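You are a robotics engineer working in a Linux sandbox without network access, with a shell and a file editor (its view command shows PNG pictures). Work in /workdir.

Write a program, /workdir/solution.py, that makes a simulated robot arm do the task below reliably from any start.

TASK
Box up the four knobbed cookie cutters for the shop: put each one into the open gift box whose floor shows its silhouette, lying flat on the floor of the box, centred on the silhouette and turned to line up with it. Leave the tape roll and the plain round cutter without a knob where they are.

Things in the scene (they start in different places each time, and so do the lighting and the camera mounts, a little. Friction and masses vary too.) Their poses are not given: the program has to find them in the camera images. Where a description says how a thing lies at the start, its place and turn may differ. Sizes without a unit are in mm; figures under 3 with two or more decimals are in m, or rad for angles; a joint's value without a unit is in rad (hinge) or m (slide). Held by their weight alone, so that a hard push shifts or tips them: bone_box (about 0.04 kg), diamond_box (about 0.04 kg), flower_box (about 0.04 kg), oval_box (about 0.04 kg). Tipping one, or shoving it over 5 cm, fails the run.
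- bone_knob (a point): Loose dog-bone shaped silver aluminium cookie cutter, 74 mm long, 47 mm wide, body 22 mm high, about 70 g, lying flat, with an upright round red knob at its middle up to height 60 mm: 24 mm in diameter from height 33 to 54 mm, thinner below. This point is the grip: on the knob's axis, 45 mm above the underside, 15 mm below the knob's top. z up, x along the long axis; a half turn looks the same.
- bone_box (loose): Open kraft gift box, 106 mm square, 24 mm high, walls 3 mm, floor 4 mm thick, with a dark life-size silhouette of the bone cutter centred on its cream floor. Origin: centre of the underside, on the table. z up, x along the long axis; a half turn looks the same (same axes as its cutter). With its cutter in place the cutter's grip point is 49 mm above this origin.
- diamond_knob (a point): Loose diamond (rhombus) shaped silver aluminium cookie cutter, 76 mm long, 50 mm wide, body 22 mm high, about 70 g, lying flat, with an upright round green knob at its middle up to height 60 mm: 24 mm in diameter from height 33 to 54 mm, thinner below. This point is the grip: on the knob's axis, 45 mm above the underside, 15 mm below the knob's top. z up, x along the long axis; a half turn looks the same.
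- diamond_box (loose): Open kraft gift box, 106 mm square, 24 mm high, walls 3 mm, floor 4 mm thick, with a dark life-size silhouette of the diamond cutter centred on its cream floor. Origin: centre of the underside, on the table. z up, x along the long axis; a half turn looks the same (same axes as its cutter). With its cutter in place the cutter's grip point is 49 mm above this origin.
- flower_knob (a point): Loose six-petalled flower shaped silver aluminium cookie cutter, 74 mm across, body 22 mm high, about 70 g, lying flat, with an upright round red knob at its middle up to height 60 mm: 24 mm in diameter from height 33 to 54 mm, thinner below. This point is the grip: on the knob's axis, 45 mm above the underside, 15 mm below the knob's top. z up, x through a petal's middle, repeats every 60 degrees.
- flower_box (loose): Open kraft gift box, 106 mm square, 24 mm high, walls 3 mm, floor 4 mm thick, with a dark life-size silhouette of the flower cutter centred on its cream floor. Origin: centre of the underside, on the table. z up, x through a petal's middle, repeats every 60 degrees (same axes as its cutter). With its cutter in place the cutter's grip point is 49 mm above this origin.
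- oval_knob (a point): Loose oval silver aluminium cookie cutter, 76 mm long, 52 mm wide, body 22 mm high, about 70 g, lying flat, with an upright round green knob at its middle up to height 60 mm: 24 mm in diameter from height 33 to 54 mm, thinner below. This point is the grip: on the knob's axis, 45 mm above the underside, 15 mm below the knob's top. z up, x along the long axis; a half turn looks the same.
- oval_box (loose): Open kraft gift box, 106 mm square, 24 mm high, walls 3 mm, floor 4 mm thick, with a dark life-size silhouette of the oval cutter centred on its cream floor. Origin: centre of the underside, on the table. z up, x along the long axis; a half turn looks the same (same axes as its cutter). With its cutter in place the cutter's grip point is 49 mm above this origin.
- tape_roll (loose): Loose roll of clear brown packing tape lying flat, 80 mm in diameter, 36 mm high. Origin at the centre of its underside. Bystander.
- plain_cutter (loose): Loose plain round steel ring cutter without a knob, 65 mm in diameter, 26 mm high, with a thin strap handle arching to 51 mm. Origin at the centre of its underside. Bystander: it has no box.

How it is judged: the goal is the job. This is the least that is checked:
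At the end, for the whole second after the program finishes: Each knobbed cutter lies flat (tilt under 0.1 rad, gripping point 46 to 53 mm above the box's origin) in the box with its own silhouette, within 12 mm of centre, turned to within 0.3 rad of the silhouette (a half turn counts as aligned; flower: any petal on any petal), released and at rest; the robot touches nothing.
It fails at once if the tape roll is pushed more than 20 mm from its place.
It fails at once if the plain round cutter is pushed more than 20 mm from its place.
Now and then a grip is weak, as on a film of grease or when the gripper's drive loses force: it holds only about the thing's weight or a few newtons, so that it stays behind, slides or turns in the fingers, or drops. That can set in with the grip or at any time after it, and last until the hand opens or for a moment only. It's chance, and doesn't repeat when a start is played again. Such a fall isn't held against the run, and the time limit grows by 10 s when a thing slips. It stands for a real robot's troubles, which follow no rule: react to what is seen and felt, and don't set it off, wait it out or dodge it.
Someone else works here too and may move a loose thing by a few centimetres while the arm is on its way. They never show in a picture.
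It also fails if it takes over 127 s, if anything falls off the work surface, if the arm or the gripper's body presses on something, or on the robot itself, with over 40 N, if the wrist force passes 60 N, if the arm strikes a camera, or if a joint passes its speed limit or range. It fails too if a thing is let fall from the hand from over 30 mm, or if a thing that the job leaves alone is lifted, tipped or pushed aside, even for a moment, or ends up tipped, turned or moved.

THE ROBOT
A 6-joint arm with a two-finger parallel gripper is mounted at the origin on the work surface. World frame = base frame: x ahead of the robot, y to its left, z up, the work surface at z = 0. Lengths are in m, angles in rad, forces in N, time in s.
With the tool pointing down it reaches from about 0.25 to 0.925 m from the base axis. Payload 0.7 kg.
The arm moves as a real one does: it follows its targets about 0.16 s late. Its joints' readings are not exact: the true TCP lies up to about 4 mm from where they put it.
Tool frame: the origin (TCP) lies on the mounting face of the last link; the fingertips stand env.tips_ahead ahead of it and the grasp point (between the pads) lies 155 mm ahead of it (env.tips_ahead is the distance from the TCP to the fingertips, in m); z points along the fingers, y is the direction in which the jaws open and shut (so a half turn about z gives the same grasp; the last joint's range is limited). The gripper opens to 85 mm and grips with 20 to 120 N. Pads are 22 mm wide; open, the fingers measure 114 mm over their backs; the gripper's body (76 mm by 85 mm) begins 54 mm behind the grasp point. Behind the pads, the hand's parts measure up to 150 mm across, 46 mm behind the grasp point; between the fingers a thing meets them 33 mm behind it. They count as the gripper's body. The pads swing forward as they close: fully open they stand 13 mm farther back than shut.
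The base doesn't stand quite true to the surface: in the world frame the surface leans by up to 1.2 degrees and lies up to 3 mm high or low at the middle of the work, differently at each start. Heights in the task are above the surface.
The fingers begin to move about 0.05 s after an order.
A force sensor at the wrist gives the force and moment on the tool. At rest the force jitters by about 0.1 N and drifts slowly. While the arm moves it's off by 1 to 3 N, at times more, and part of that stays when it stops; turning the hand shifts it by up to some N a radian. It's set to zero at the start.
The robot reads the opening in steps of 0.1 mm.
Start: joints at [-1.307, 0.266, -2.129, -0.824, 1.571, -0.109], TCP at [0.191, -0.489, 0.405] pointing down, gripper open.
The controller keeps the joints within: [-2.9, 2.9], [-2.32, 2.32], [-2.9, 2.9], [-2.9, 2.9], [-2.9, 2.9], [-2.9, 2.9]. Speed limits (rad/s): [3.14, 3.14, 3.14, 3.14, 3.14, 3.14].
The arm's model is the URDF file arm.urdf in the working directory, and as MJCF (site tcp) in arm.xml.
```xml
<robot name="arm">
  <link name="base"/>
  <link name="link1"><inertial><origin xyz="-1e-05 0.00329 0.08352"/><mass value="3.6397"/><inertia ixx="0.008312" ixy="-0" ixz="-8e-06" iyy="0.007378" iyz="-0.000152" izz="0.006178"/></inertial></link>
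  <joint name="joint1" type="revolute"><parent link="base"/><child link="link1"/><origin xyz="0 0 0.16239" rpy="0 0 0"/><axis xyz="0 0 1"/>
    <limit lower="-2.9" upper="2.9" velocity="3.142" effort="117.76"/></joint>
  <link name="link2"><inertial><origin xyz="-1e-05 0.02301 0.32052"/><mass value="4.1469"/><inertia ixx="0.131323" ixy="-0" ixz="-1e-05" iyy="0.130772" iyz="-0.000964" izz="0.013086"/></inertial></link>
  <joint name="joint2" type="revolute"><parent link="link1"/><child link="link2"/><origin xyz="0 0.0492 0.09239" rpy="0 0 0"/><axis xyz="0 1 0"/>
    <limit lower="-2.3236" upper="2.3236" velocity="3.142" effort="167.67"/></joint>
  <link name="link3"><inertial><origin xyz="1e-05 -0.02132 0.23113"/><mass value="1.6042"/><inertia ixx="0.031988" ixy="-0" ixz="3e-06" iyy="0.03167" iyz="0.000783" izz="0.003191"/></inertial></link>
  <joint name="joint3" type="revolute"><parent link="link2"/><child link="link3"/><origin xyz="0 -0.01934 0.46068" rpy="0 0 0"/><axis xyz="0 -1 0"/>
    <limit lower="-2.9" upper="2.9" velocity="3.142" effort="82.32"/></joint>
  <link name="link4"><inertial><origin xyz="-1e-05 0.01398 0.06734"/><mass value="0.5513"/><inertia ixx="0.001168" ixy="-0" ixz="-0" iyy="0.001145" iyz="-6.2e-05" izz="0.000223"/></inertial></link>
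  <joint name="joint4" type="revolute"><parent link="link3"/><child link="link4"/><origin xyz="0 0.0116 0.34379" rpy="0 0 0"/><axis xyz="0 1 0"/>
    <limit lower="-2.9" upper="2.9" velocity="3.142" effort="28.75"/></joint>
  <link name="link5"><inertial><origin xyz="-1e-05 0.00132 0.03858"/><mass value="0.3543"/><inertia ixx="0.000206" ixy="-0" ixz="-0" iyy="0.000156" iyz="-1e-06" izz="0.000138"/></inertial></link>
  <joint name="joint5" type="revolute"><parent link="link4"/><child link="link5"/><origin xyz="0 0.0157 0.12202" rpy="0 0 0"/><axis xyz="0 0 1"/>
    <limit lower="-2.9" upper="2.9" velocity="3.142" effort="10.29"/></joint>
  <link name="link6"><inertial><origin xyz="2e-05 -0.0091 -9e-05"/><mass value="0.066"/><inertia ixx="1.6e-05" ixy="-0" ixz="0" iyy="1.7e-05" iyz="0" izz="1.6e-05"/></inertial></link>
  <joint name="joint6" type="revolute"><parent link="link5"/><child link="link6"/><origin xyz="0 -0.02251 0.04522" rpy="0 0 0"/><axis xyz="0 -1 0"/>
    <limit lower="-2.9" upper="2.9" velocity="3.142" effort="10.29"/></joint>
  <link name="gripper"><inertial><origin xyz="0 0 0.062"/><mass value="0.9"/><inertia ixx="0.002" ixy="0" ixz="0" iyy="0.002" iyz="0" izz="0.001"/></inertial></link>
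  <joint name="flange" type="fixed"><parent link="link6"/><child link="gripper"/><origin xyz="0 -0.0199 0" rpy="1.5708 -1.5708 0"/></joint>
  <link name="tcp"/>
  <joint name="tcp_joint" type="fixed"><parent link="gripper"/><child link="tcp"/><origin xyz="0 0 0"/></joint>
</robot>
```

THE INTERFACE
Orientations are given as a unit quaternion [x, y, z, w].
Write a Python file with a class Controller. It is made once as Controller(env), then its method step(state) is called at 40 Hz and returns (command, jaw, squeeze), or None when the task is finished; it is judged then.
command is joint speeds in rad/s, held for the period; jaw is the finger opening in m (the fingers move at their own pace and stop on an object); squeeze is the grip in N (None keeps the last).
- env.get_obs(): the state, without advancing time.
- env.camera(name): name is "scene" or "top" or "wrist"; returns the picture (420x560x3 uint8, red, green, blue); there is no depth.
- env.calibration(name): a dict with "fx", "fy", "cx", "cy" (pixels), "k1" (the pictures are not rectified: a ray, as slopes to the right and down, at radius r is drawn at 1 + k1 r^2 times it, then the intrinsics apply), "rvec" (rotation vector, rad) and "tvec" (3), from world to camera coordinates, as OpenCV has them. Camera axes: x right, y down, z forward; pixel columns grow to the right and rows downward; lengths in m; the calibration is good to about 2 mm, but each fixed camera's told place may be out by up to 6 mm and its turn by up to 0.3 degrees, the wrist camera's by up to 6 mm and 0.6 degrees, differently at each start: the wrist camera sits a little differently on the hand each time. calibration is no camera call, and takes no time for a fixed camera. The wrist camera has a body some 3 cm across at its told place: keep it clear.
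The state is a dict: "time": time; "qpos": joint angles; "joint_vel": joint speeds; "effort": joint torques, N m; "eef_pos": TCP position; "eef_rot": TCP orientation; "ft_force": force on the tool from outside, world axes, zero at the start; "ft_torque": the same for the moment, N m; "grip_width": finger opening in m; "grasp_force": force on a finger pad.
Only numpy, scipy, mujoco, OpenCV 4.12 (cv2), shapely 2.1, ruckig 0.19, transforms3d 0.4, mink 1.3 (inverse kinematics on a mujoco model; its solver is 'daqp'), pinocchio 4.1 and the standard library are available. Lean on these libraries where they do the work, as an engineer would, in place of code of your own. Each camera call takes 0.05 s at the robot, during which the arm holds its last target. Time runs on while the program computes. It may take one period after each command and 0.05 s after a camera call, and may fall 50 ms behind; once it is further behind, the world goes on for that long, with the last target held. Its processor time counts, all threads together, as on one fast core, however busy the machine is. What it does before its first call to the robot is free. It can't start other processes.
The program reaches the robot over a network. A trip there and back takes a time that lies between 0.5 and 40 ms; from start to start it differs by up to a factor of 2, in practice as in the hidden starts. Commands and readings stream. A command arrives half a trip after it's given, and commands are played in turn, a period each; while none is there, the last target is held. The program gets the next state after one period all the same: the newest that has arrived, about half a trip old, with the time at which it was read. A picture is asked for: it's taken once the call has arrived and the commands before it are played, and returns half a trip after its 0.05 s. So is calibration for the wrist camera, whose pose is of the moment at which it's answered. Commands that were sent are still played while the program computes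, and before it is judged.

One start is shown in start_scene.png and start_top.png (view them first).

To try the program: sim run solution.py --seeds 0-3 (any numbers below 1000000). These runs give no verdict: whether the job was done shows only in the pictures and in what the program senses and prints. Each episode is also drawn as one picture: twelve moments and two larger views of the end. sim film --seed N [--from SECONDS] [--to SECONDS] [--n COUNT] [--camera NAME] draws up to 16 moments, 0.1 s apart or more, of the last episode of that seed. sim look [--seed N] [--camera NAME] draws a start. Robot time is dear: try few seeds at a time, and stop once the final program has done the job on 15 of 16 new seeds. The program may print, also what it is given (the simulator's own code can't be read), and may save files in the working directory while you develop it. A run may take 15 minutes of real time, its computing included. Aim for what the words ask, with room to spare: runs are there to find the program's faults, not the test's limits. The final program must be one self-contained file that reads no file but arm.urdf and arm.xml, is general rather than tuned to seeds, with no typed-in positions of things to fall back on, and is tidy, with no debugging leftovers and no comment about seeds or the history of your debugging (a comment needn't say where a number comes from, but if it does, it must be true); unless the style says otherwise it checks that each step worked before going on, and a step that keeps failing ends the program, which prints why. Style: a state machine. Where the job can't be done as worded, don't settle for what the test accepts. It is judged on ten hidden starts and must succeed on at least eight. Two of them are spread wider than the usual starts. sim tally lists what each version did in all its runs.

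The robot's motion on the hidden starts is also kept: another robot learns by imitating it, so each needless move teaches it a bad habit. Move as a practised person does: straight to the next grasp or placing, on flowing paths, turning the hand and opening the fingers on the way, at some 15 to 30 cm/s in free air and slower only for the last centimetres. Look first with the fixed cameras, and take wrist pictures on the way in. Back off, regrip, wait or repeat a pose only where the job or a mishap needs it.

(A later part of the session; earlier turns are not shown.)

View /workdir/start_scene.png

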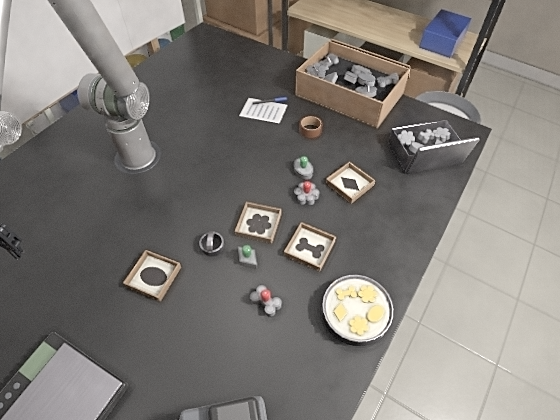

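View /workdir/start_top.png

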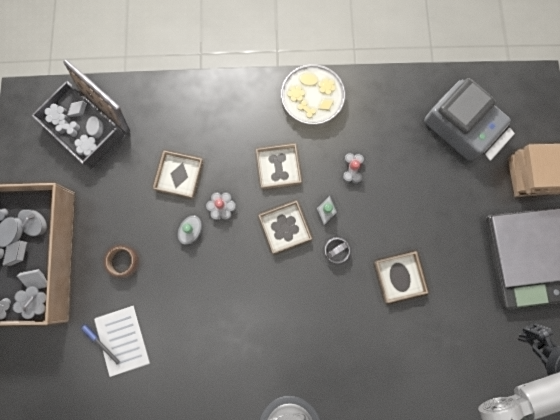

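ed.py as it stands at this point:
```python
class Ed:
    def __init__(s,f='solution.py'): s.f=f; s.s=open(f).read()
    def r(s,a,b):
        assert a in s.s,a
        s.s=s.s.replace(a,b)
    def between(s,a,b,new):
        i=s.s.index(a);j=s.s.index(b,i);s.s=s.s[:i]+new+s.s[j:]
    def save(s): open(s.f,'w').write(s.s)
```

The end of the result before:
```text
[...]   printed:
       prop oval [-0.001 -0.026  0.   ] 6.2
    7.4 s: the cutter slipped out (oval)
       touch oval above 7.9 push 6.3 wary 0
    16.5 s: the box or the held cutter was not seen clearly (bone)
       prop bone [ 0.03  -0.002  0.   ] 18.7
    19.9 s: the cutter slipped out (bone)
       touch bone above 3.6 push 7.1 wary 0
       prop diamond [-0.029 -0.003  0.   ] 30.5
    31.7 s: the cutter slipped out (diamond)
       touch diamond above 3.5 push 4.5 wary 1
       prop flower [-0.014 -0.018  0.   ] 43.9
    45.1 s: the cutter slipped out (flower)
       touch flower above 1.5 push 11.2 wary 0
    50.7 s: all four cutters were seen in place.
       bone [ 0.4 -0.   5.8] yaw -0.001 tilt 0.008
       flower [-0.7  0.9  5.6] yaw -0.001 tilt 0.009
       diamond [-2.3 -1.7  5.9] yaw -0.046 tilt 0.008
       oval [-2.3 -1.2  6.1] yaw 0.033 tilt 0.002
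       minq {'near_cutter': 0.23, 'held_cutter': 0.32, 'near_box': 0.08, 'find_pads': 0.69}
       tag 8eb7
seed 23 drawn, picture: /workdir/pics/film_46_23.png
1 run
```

```bash
cd /workdir && python3 - <<'E'
from ed import Ed
e=Ed()
e.r('''        if leg.under_way and motion.level.time_left < 0.26:
            leg.sinking = True
''','''        # Round the corner so that the sideways move is all but over at the last picture.
        sink_time = (leg.cruise - point[2] - hover - BRAKING) / SINK_SPEED
        leg.sinking |= leg.under_way and motion.level.time_left < max(sink_time, 0.0) + 0.12
''')
e.r('''            self.wary |= cutter.quality < FAIR_FIT + 0.15
''','''            self.wary |= cutter.quality < GOOD_FIT
''')
e.save()
E
awk 'length>110{print FILENAME": "FNR}' solution.py; python3 -m pyflakes solution.py 2>/dev/null; sim run solution.py --seeds 2000-2003
```

```text
seed 2000: ran (27.99 s, 0.12 s of it while the program computed)
  peaks (forces smoothed over 0.04 s; joint_speed as a share of its limit): {'wrist_N': 19.16, 'joint_speed': 0.5}; upsets: ['bone_cutter was moved 18 mm at 2.2 s']
  printed:
    26.6 s: all four cutters were seen in place.
seed 2001: ran (30.44 s, 0.34 s of it while the program computed)
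  peaks (forces smoothed over 0.04 s; joint_speed as a share of its limit): {'wrist_N': 18.23, 'joint_speed': 0.36}
  printed:
    15.9 s: the grip went weak while lifting (diamond)
    29.1 s: all four cutters were seen in place.
seed 2002: ran (26.15 s, 0.12 s of it while the program computed)
  peaks (forces smoothed over 0.04 s; joint_speed as a share of its limit): {'wrist_N': 22.48, 'joint_speed': 0.33}
  printed:
    24.8 s: all four cutters were seen in place.
seed 2003: ran (26.34 s, 0.13 s of it while the program computed)
  peaks (forces smoothed over 0.04 s; joint_speed as a share of its limit): {'wrist_N': 19.21, 'joint_speed': 0.28}
  printed:
    25.0 s: all four cutters were seen in place.
seed 2000 drawn, picture: /workdir/pics/film_50_2000.png
seed 2001 drawn, picture: /workdir/pics/film_50_2001.png
seed 2002 drawn, picture: /workdir/pics/film_50_2002.png
seed 2003 drawn, picture: /workdir/pics/film_50_2003.png
4 run
```

```bash
cd /workdir && sim run solution.py --seeds 2004-2009
```

```text
seed 2004: ran (30.77 s, 0.14 s of it while the program computed)
  peaks (forces smoothed over 0.04 s; joint_speed as a share of its limit): {'wrist_N': 23.31, 'joint_speed': 0.4}; upsets: ['bone_cutter was moved 35 mm at 9.0 s']
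  printed:
    3.5 s: the grip went weak while lifting (flower)
    3.7 s: the cutter slipped out (flower)
    23.7 s: the grip went weak while lifting (oval)
    23.9 s: the cutter slipped out (oval)
    29.4 s: all four cutters were seen in place.
seed 2005: ran (26.32 s, 0.17 s of it while the program computed)
  peaks (forces smoothed over 0.04 s; joint_speed as a share of its limit): {'wrist_N': 27.38, 'joint_speed': 0.33}; upsets: ['bone_cutter was moved 27 mm at 2.5 s']
  printed:
    25.0 s: all four cutters were seen in place.
seed 2006: ran (24.88 s, 0.22 s of it while the program computed)
  peaks (forces smoothed over 0.04 s; joint_speed as a share of its limit): {'wrist_N': 24.79, 'joint_speed': 0.37}; upsets: ['bone_cutter was moved 24 mm at 1.6 s']
  printed:
    23.5 s: all four cutters were seen in place.
seed 2007: ran (27.03 s, 0.13 s of it while the program computed)
  peaks (forces smoothed over 0.04 s; joint_speed as a share of its limit): {'wrist_N': 20.0, 'joint_speed': 0.52}; upsets: ['bone_cutter was moved 34 mm at 2.0 s']
  printed:
    25.7 s: all four cutters were seen in place.
seed 2008: ran (25.32 s, 0.12 s of it while the program computed)
  peaks (forces smoothed over 0.04 s; joint_speed as a share of its limit): {'wrist_N': 15.56, 'joint_speed': 0.57}
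  printed:
    23.9 s: all four cutters were seen in place.
seed 2009: ran (26.26 s, 0.21 s of it while the program computed)
  peaks (forces smoothed over 0.04 s; joint_speed as a share of its limit): {'wrist_N': 20.78, 'joint_speed': 0.37}; upsets: ['bone_cutter was moved 31 mm at 10.0 s']
  printed:
    24.9 s: all four cutters were seen in place.
seed 2004 drawn, picture: /workdir/pics/film_56_2004.png
seed 2005 drawn, picture: /workdir/pics/film_56_2005.png
seed 2006 drawn, picture: /workdir/pics/film_56_2006.png
seed 2007 drawn, picture: /workdir/pics/film_56_2007.png
seed 2008 drawn, picture: /workdir/pics/film_56_2008.png
seed 2009 drawn, picture: /workdir/pics/film_56_2009.png
6 run
```

```bash
cd /workdir && sim run solution.py --seeds 2010-2015
```

```text
seed 2010: ran (26.8 s, 0.12 s of it while the program computed)
  peaks (forces smoothed over 0.04 s; joint_speed as a share of its limit): {'wrist_N': 23.99, 'joint_speed': 0.4}
  printed:
    25.4 s: all four cutters were seen in place.
seed 2011: ran (25.82 s, 0.13 s of it while the program computed)
  peaks (forces smoothed over 0.04 s; joint_speed as a share of its limit): {'wrist_N': 22.9, 'joint_speed': 0.52}; upsets: ['bone_cutter was moved 30 mm at 12.1 s']
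  printed:
    24.4 s: all four cutters were seen in place.
seed 2012: ran (26.27 s, 0.17 s of it while the program computed)
  peaks (forces smoothed over 0.04 s; joint_speed as a share of its limit): {'wrist_N': 16.69, 'joint_speed': 0.37}
  printed:
    24.9 s: all four cutters were seen in place.
seed 2013: ran (25.8 s, 0.1 s of it while the program computed)
  peaks (forces smoothed over 0.04 s; joint_speed as a share of its limit): {'wrist_N': 14.9, 'joint_speed': 0.38}; upsets: ['bone_cutter was moved 24 mm at 4.3 s']
  printed:
    24.4 s: all four cutters were seen in place.
seed 2014: ran (27.7 s, 0.12 s of it while the program computed)
  peaks (forces smoothed over 0.04 s; joint_speed as a share of its limit): {'wrist_N': 21.52, 'joint_speed': 0.56}; upsets: ['bone_cutter was moved 28 mm at 4.0 s']
  printed:
    26.3 s: all four cutters were seen in place.
seed 2015: ran (28.01 s, 0.07 s of it while the program computed)
  peaks (forces smoothed over 0.04 s; joint_speed as a share of its limit): {'wrist_N': 18.2, 'joint_speed': 0.33}; upsets: ['bone_cutter was moved 31 mm at 1.9 s']
  printed:
    26.6 s: all four cutters were seen in place.
seed 2010 drawn, picture: /workdir/pics/film_62_2010.png
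seed 2011 drawn, picture: /workdir/pics/film_62_2011.png
seed 2012 drawn, picture: /workdir/pics/film_62_2012.png
seed 2013 drawn, picture: /workdir/pics/film_62_2013.png
seed 2014 drawn, picture: /workdir/pics/film_62_2014.png
seed 2015 drawn, picture: /workdir/pics/film_62_2015.png
6 run
```

```bash
cd /workdir && python3 - <<'E'
import cv2,glob,numpy as np
F=sorted([f for f in glob.glob('pics/film_*_20??.png') if 2000<=int(f[-8:-4])<=2015],key=lambda f:f[-8:]);print(len(F))
for k in range(4):
    T=[]
    for f in F[4*k:4*k+4]:
        im=cv2.imread(f);top=cv2.resize(im[725:1075,680:1160],None,fx=1.9,fy=1.9,interpolation=cv2.INTER_CUBIC)
        w=cv2.resize(im[700:1020,170:490],(230,230));top[-230:,:230]=w
        cv2.putText(top,f[-8:-4],(5,25),0,.8,(0,255,255),2);T.append(top)
    cv2.imwrite(f'end{k}.png',np.vstack([np.hstack(T[:2]),np.hstack(T[2:])]))
E
sim tally | tail -5
```

View /workdir/end0.png

View /workdir/end1.png

View /workdir/end2.png

View /workdir/end3.png

```text
16
version 14, solution.py: 8 runs, on seeds 1000-1007; peak wrist force 45 N, highest fall 8 mm, largest shift of a thing to be left alone 0 mm
version 15, dev.py: 2 runs, on seeds 1002,1007; peak wrist force 57 N, highest fall 5 mm, largest shift of a thing to be left alone 0 mm
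version 16, dev.py: 2 runs, on seeds 1002,1007; peak wrist force 22 N, highest fall 0 mm, largest shift of a thing to be left alone 0 mm
version 17, devdrop.py: 1 runs, on seeds 23; peak wrist force 17 N, highest fall 3 mm, largest shift of a thing to be left alone 0 mm
version 18, solution.py as it stands: 16 runs, on seeds 2000-2015; peak wrist force 27 N, highest fall 0 mm, largest shift of a thing to be left alone 0 mm
```

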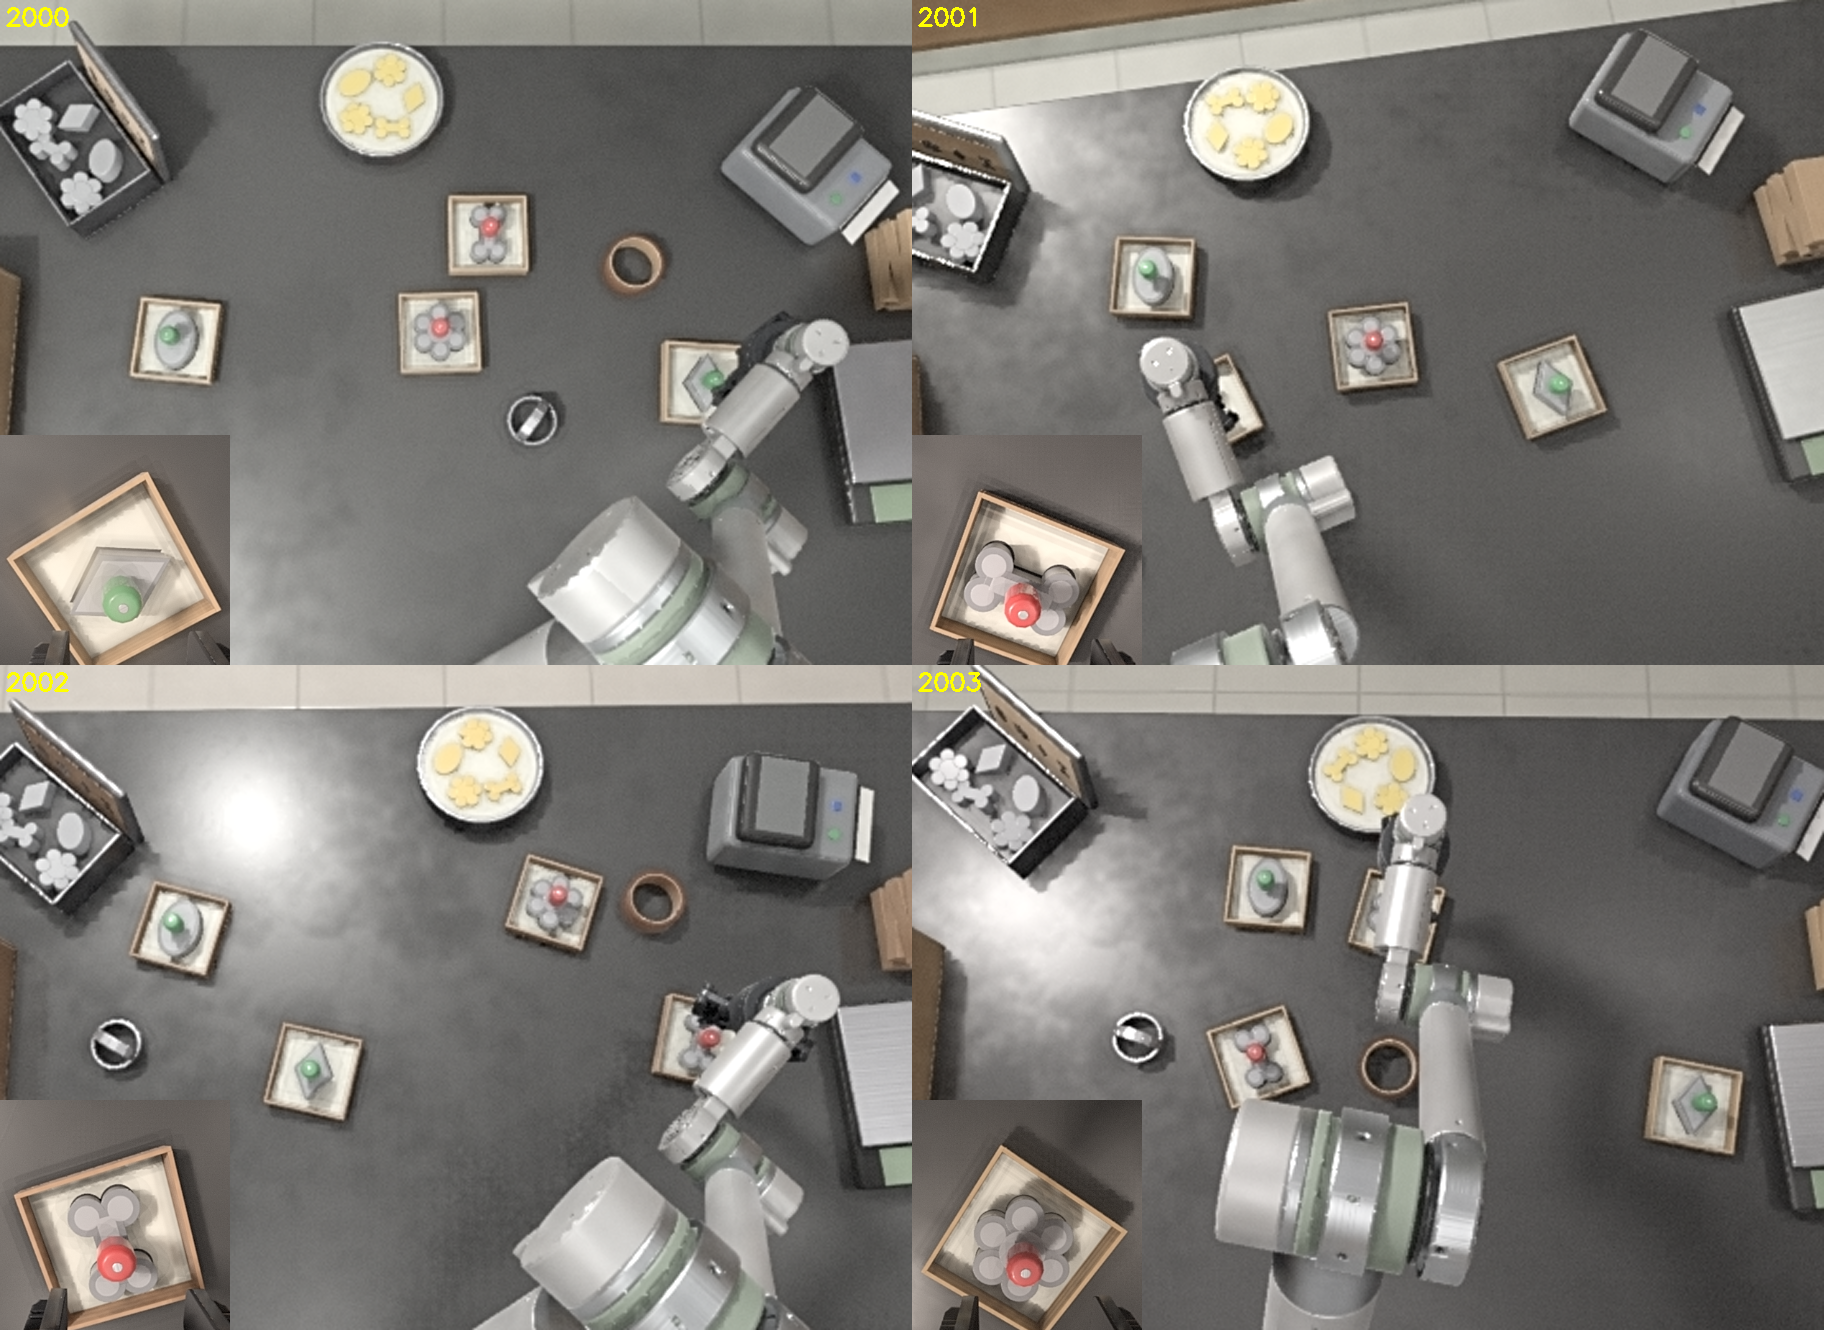

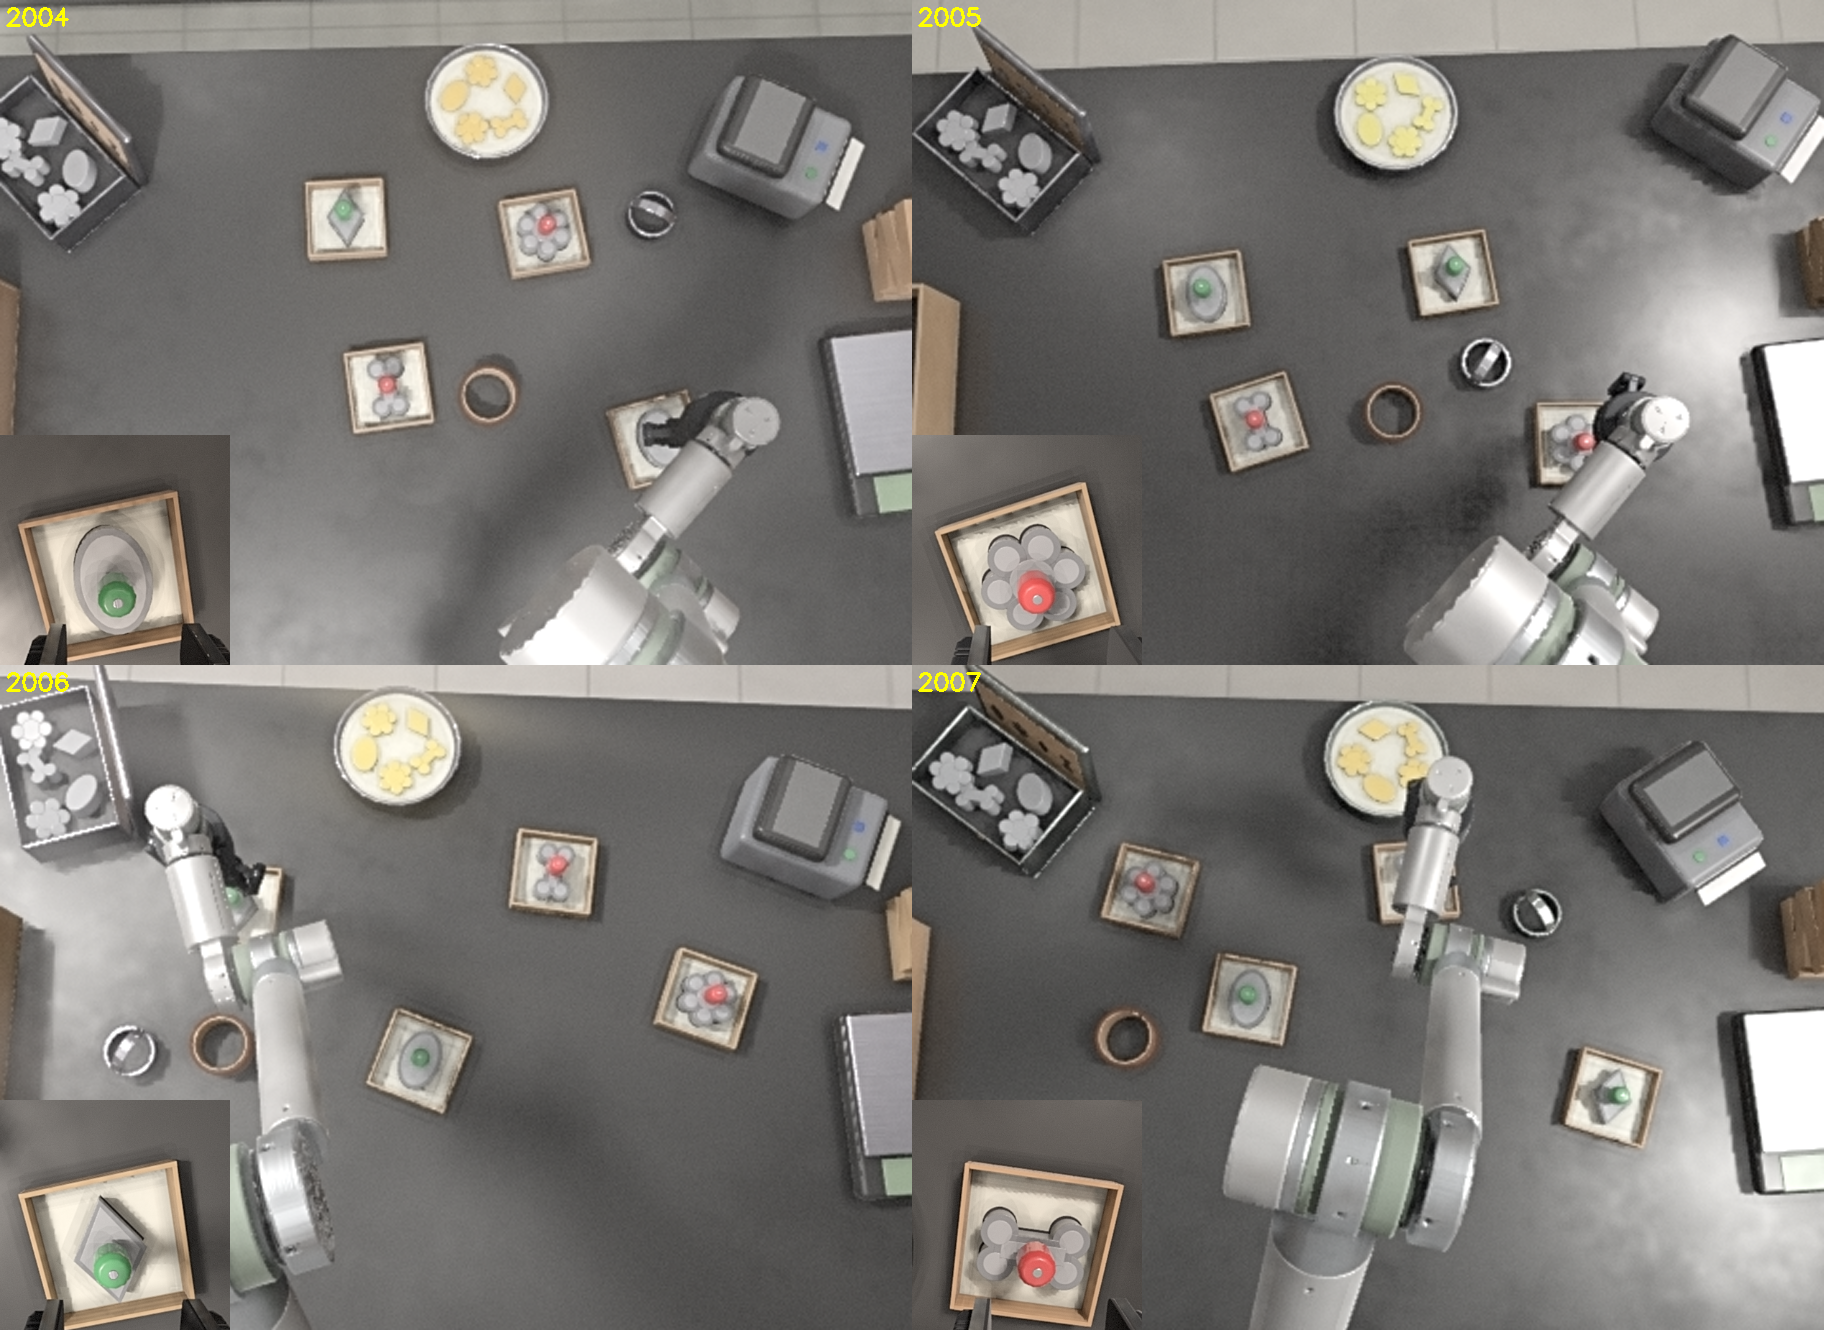

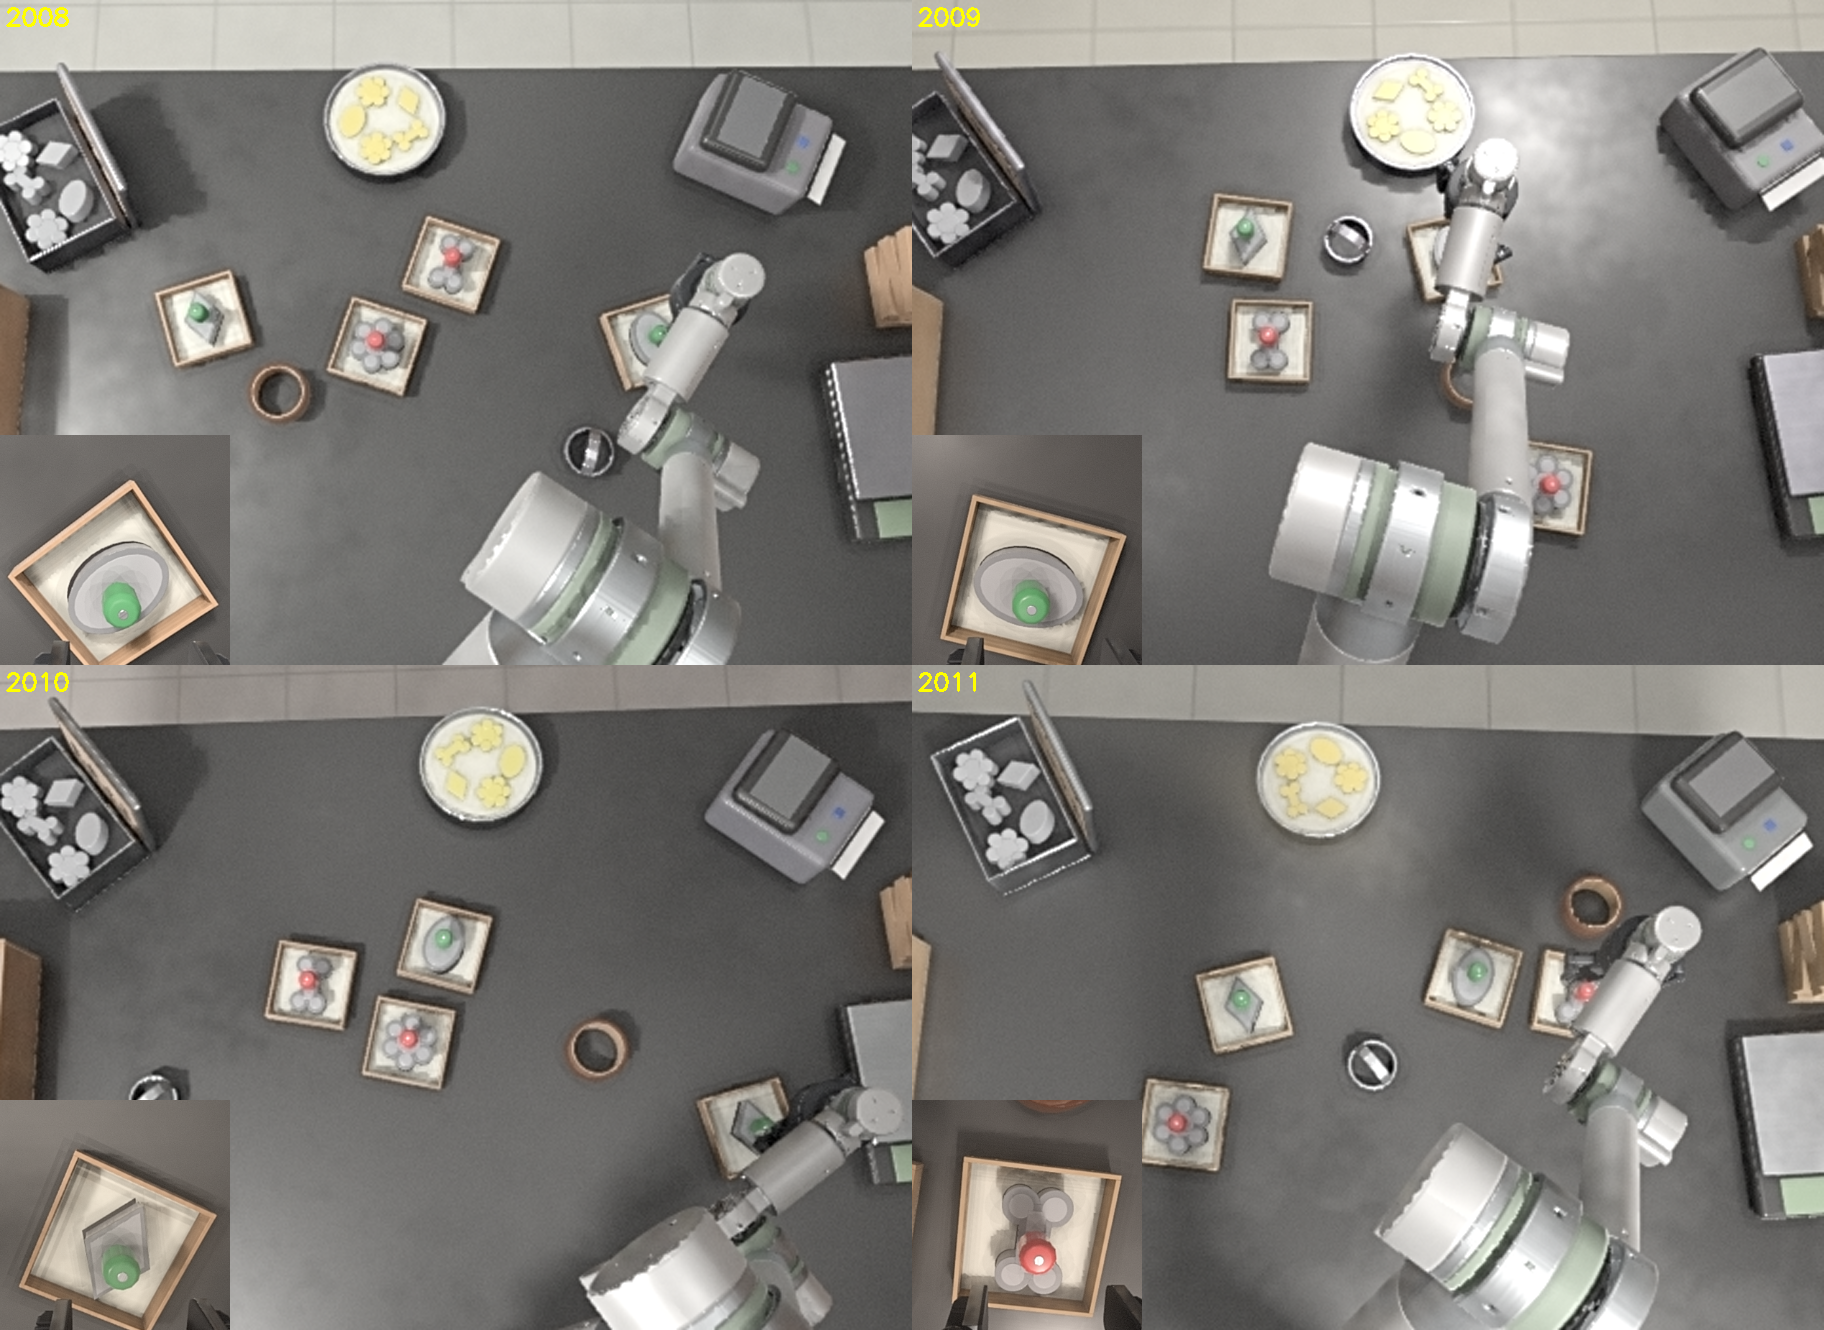

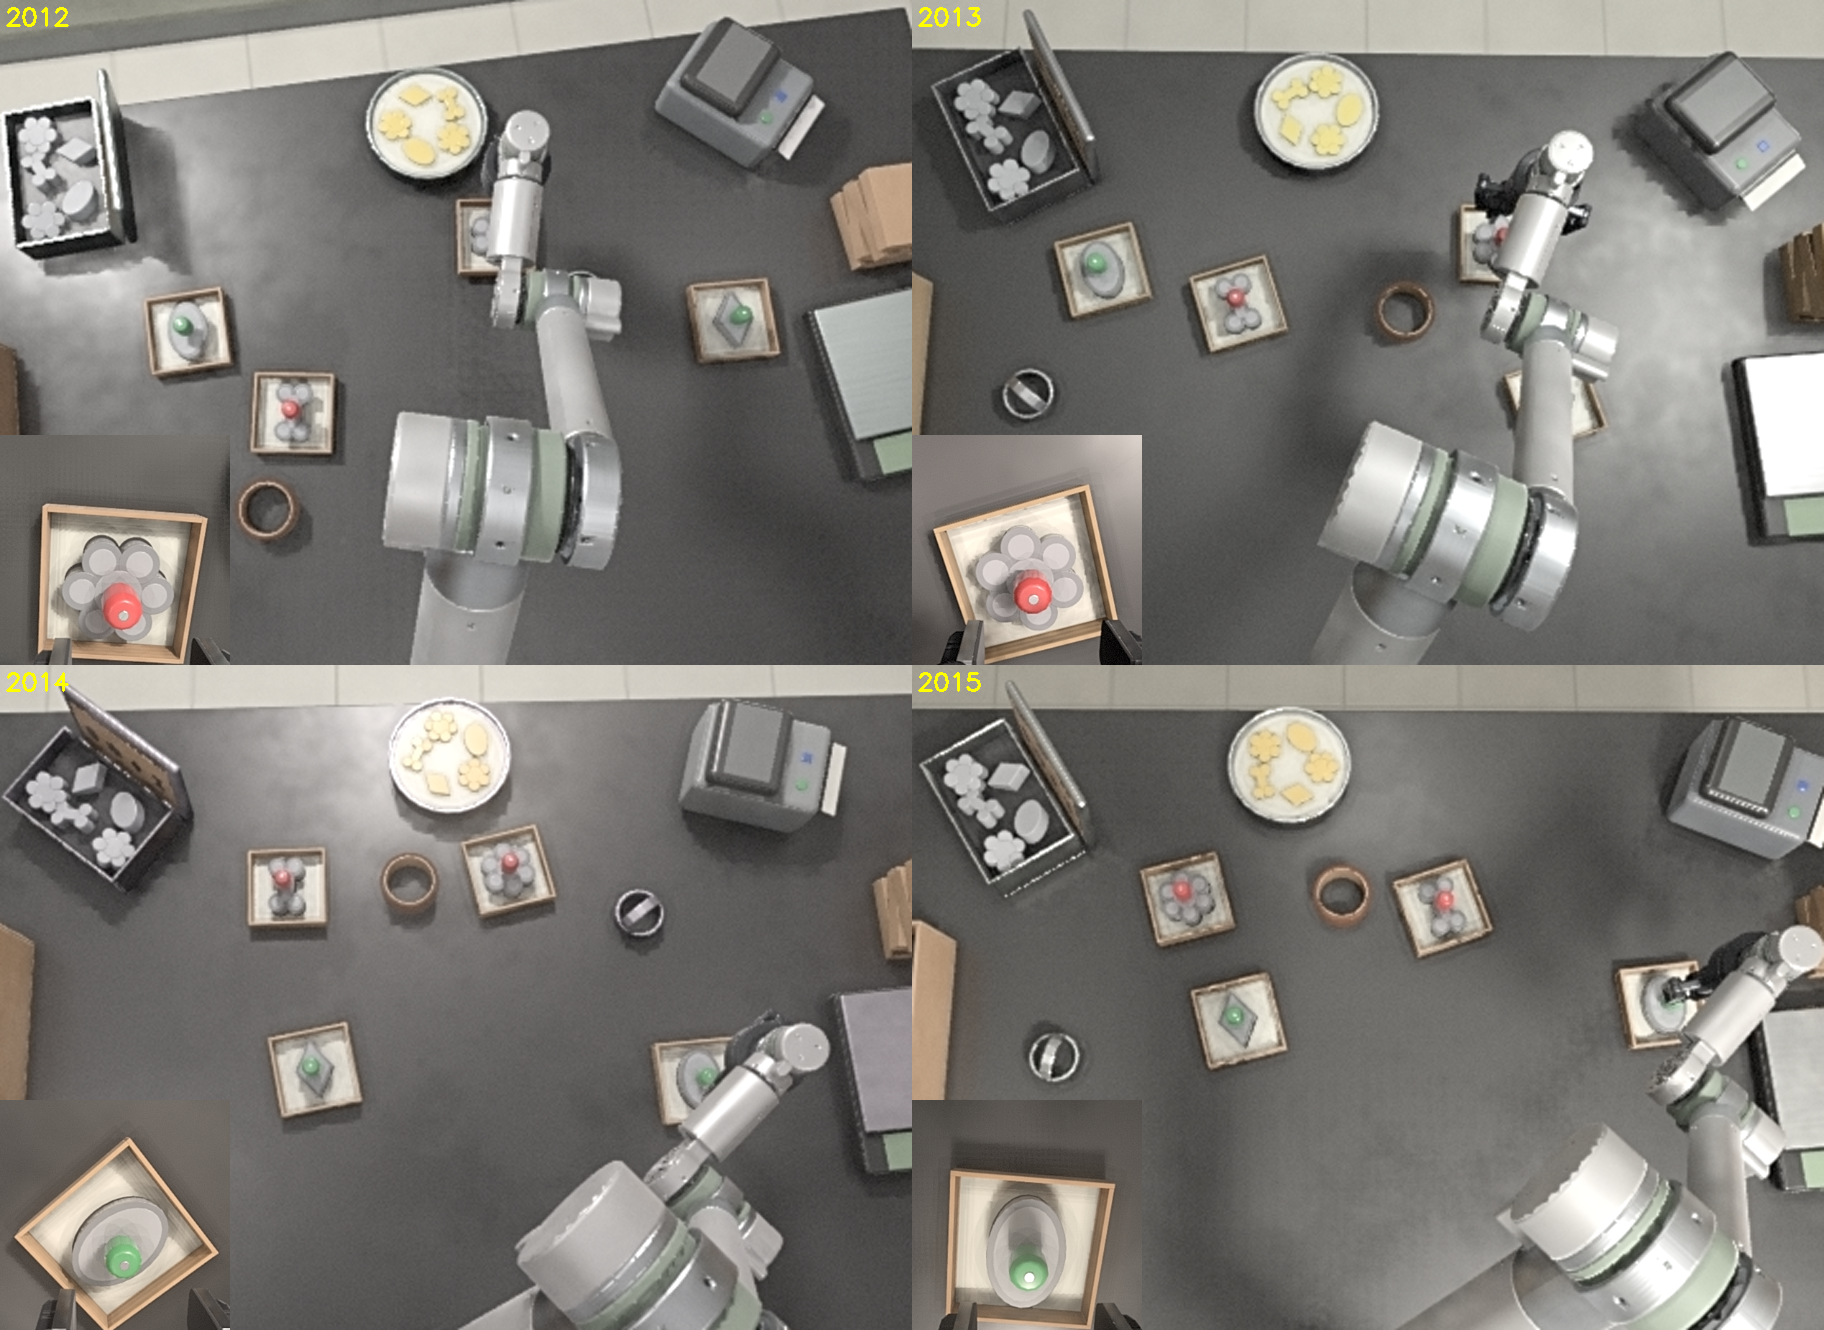

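```bash
cd /workdir && sim film --seed 2013 --from 3 --to 25 --n 4 --camera top; grep -n -i "seed\|debug\|open(\|print(" solution.py; python3 - <<'E'
import ast,re
s=open('/workdir/solution.py').read();t=ast.parse(s)
names={n.id for n in ast.walk(t) if isinstance(n,ast.Name) and isinstance(n.ctx,ast.Store)}|{n.name for n in ast.walk(t) if isinstance(n,(ast.FunctionDef,ast.ClassDef))}
print('unused:',[n for n in names if len(re.findall(r'\b'+n+r'\b',s))<2], len(s.splitlines()))
E
```

```text
picture: /workdir/pics/part_0_2013.png
823:            print(f"Giving up: {reason}.")
866:        print(f"{self.now['time']:.1f} s: {message}")
1264:        print(f"{self.now['time']:.1f} s: all four cutters were seen in place.")
unused: [] 1264
```

View /workdir/pics/part_0_2013.png

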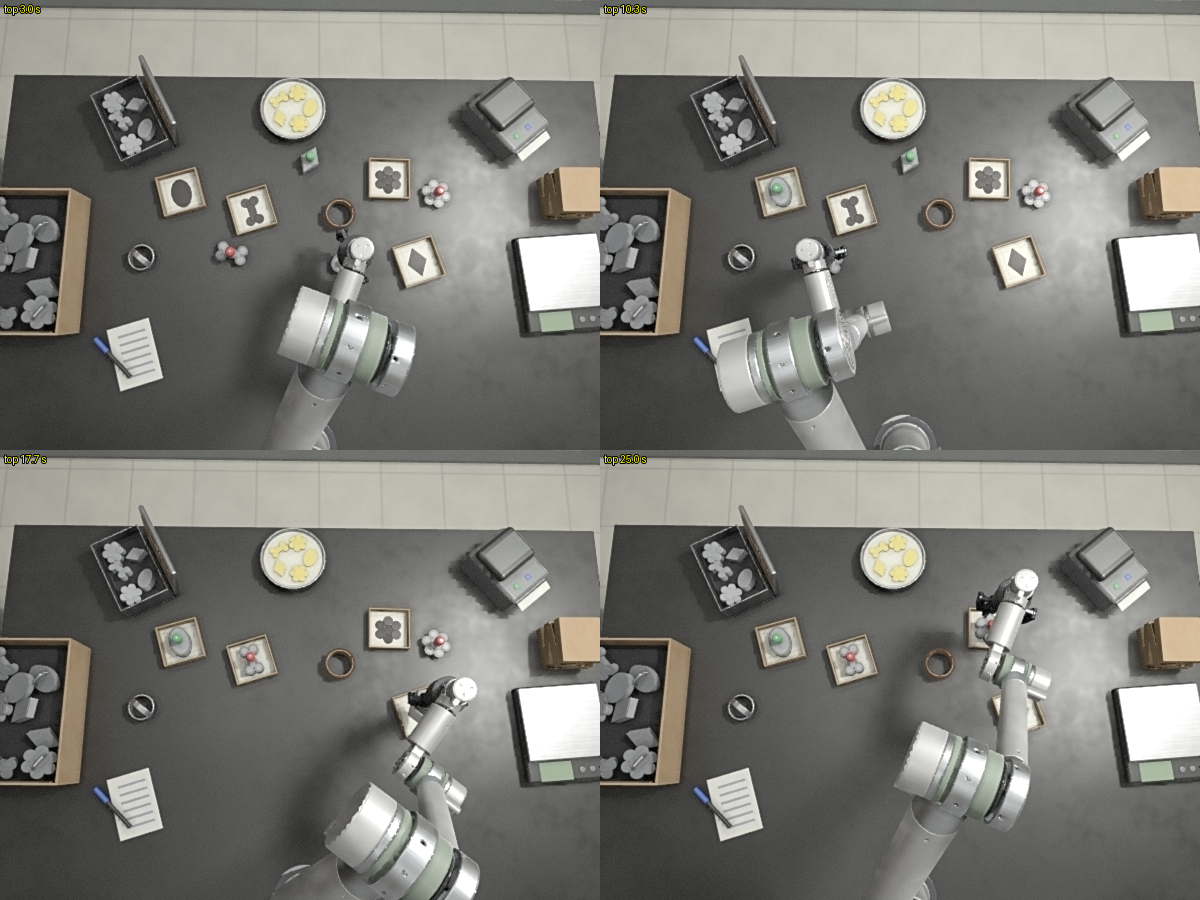

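```bash
cd /workdir && sim film --seed 2013 --from 18.6 --to 19.8 --n 4 --camera wrist
```

```text
picture: /workdir/pics/part_1_2013.png
```

View /workdir/pics/part_1_2013.png

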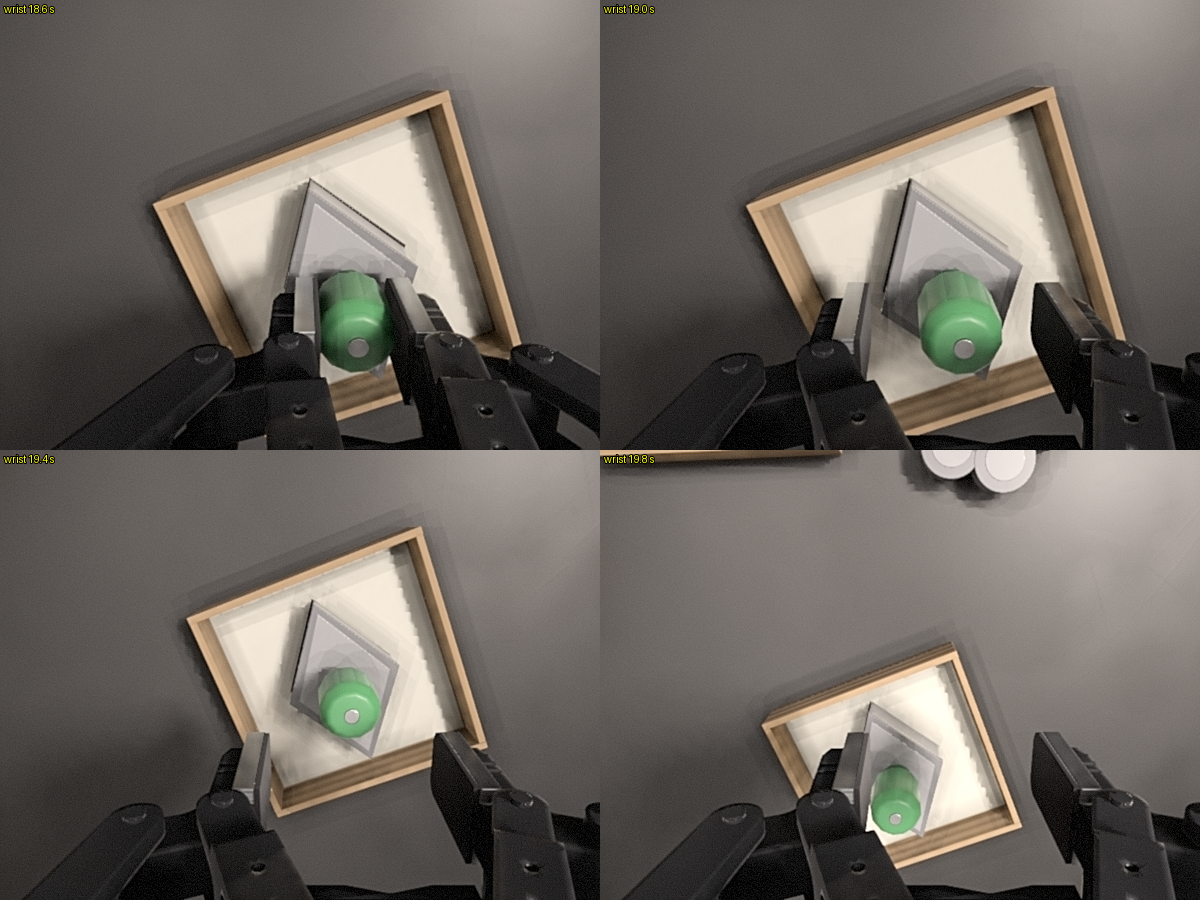

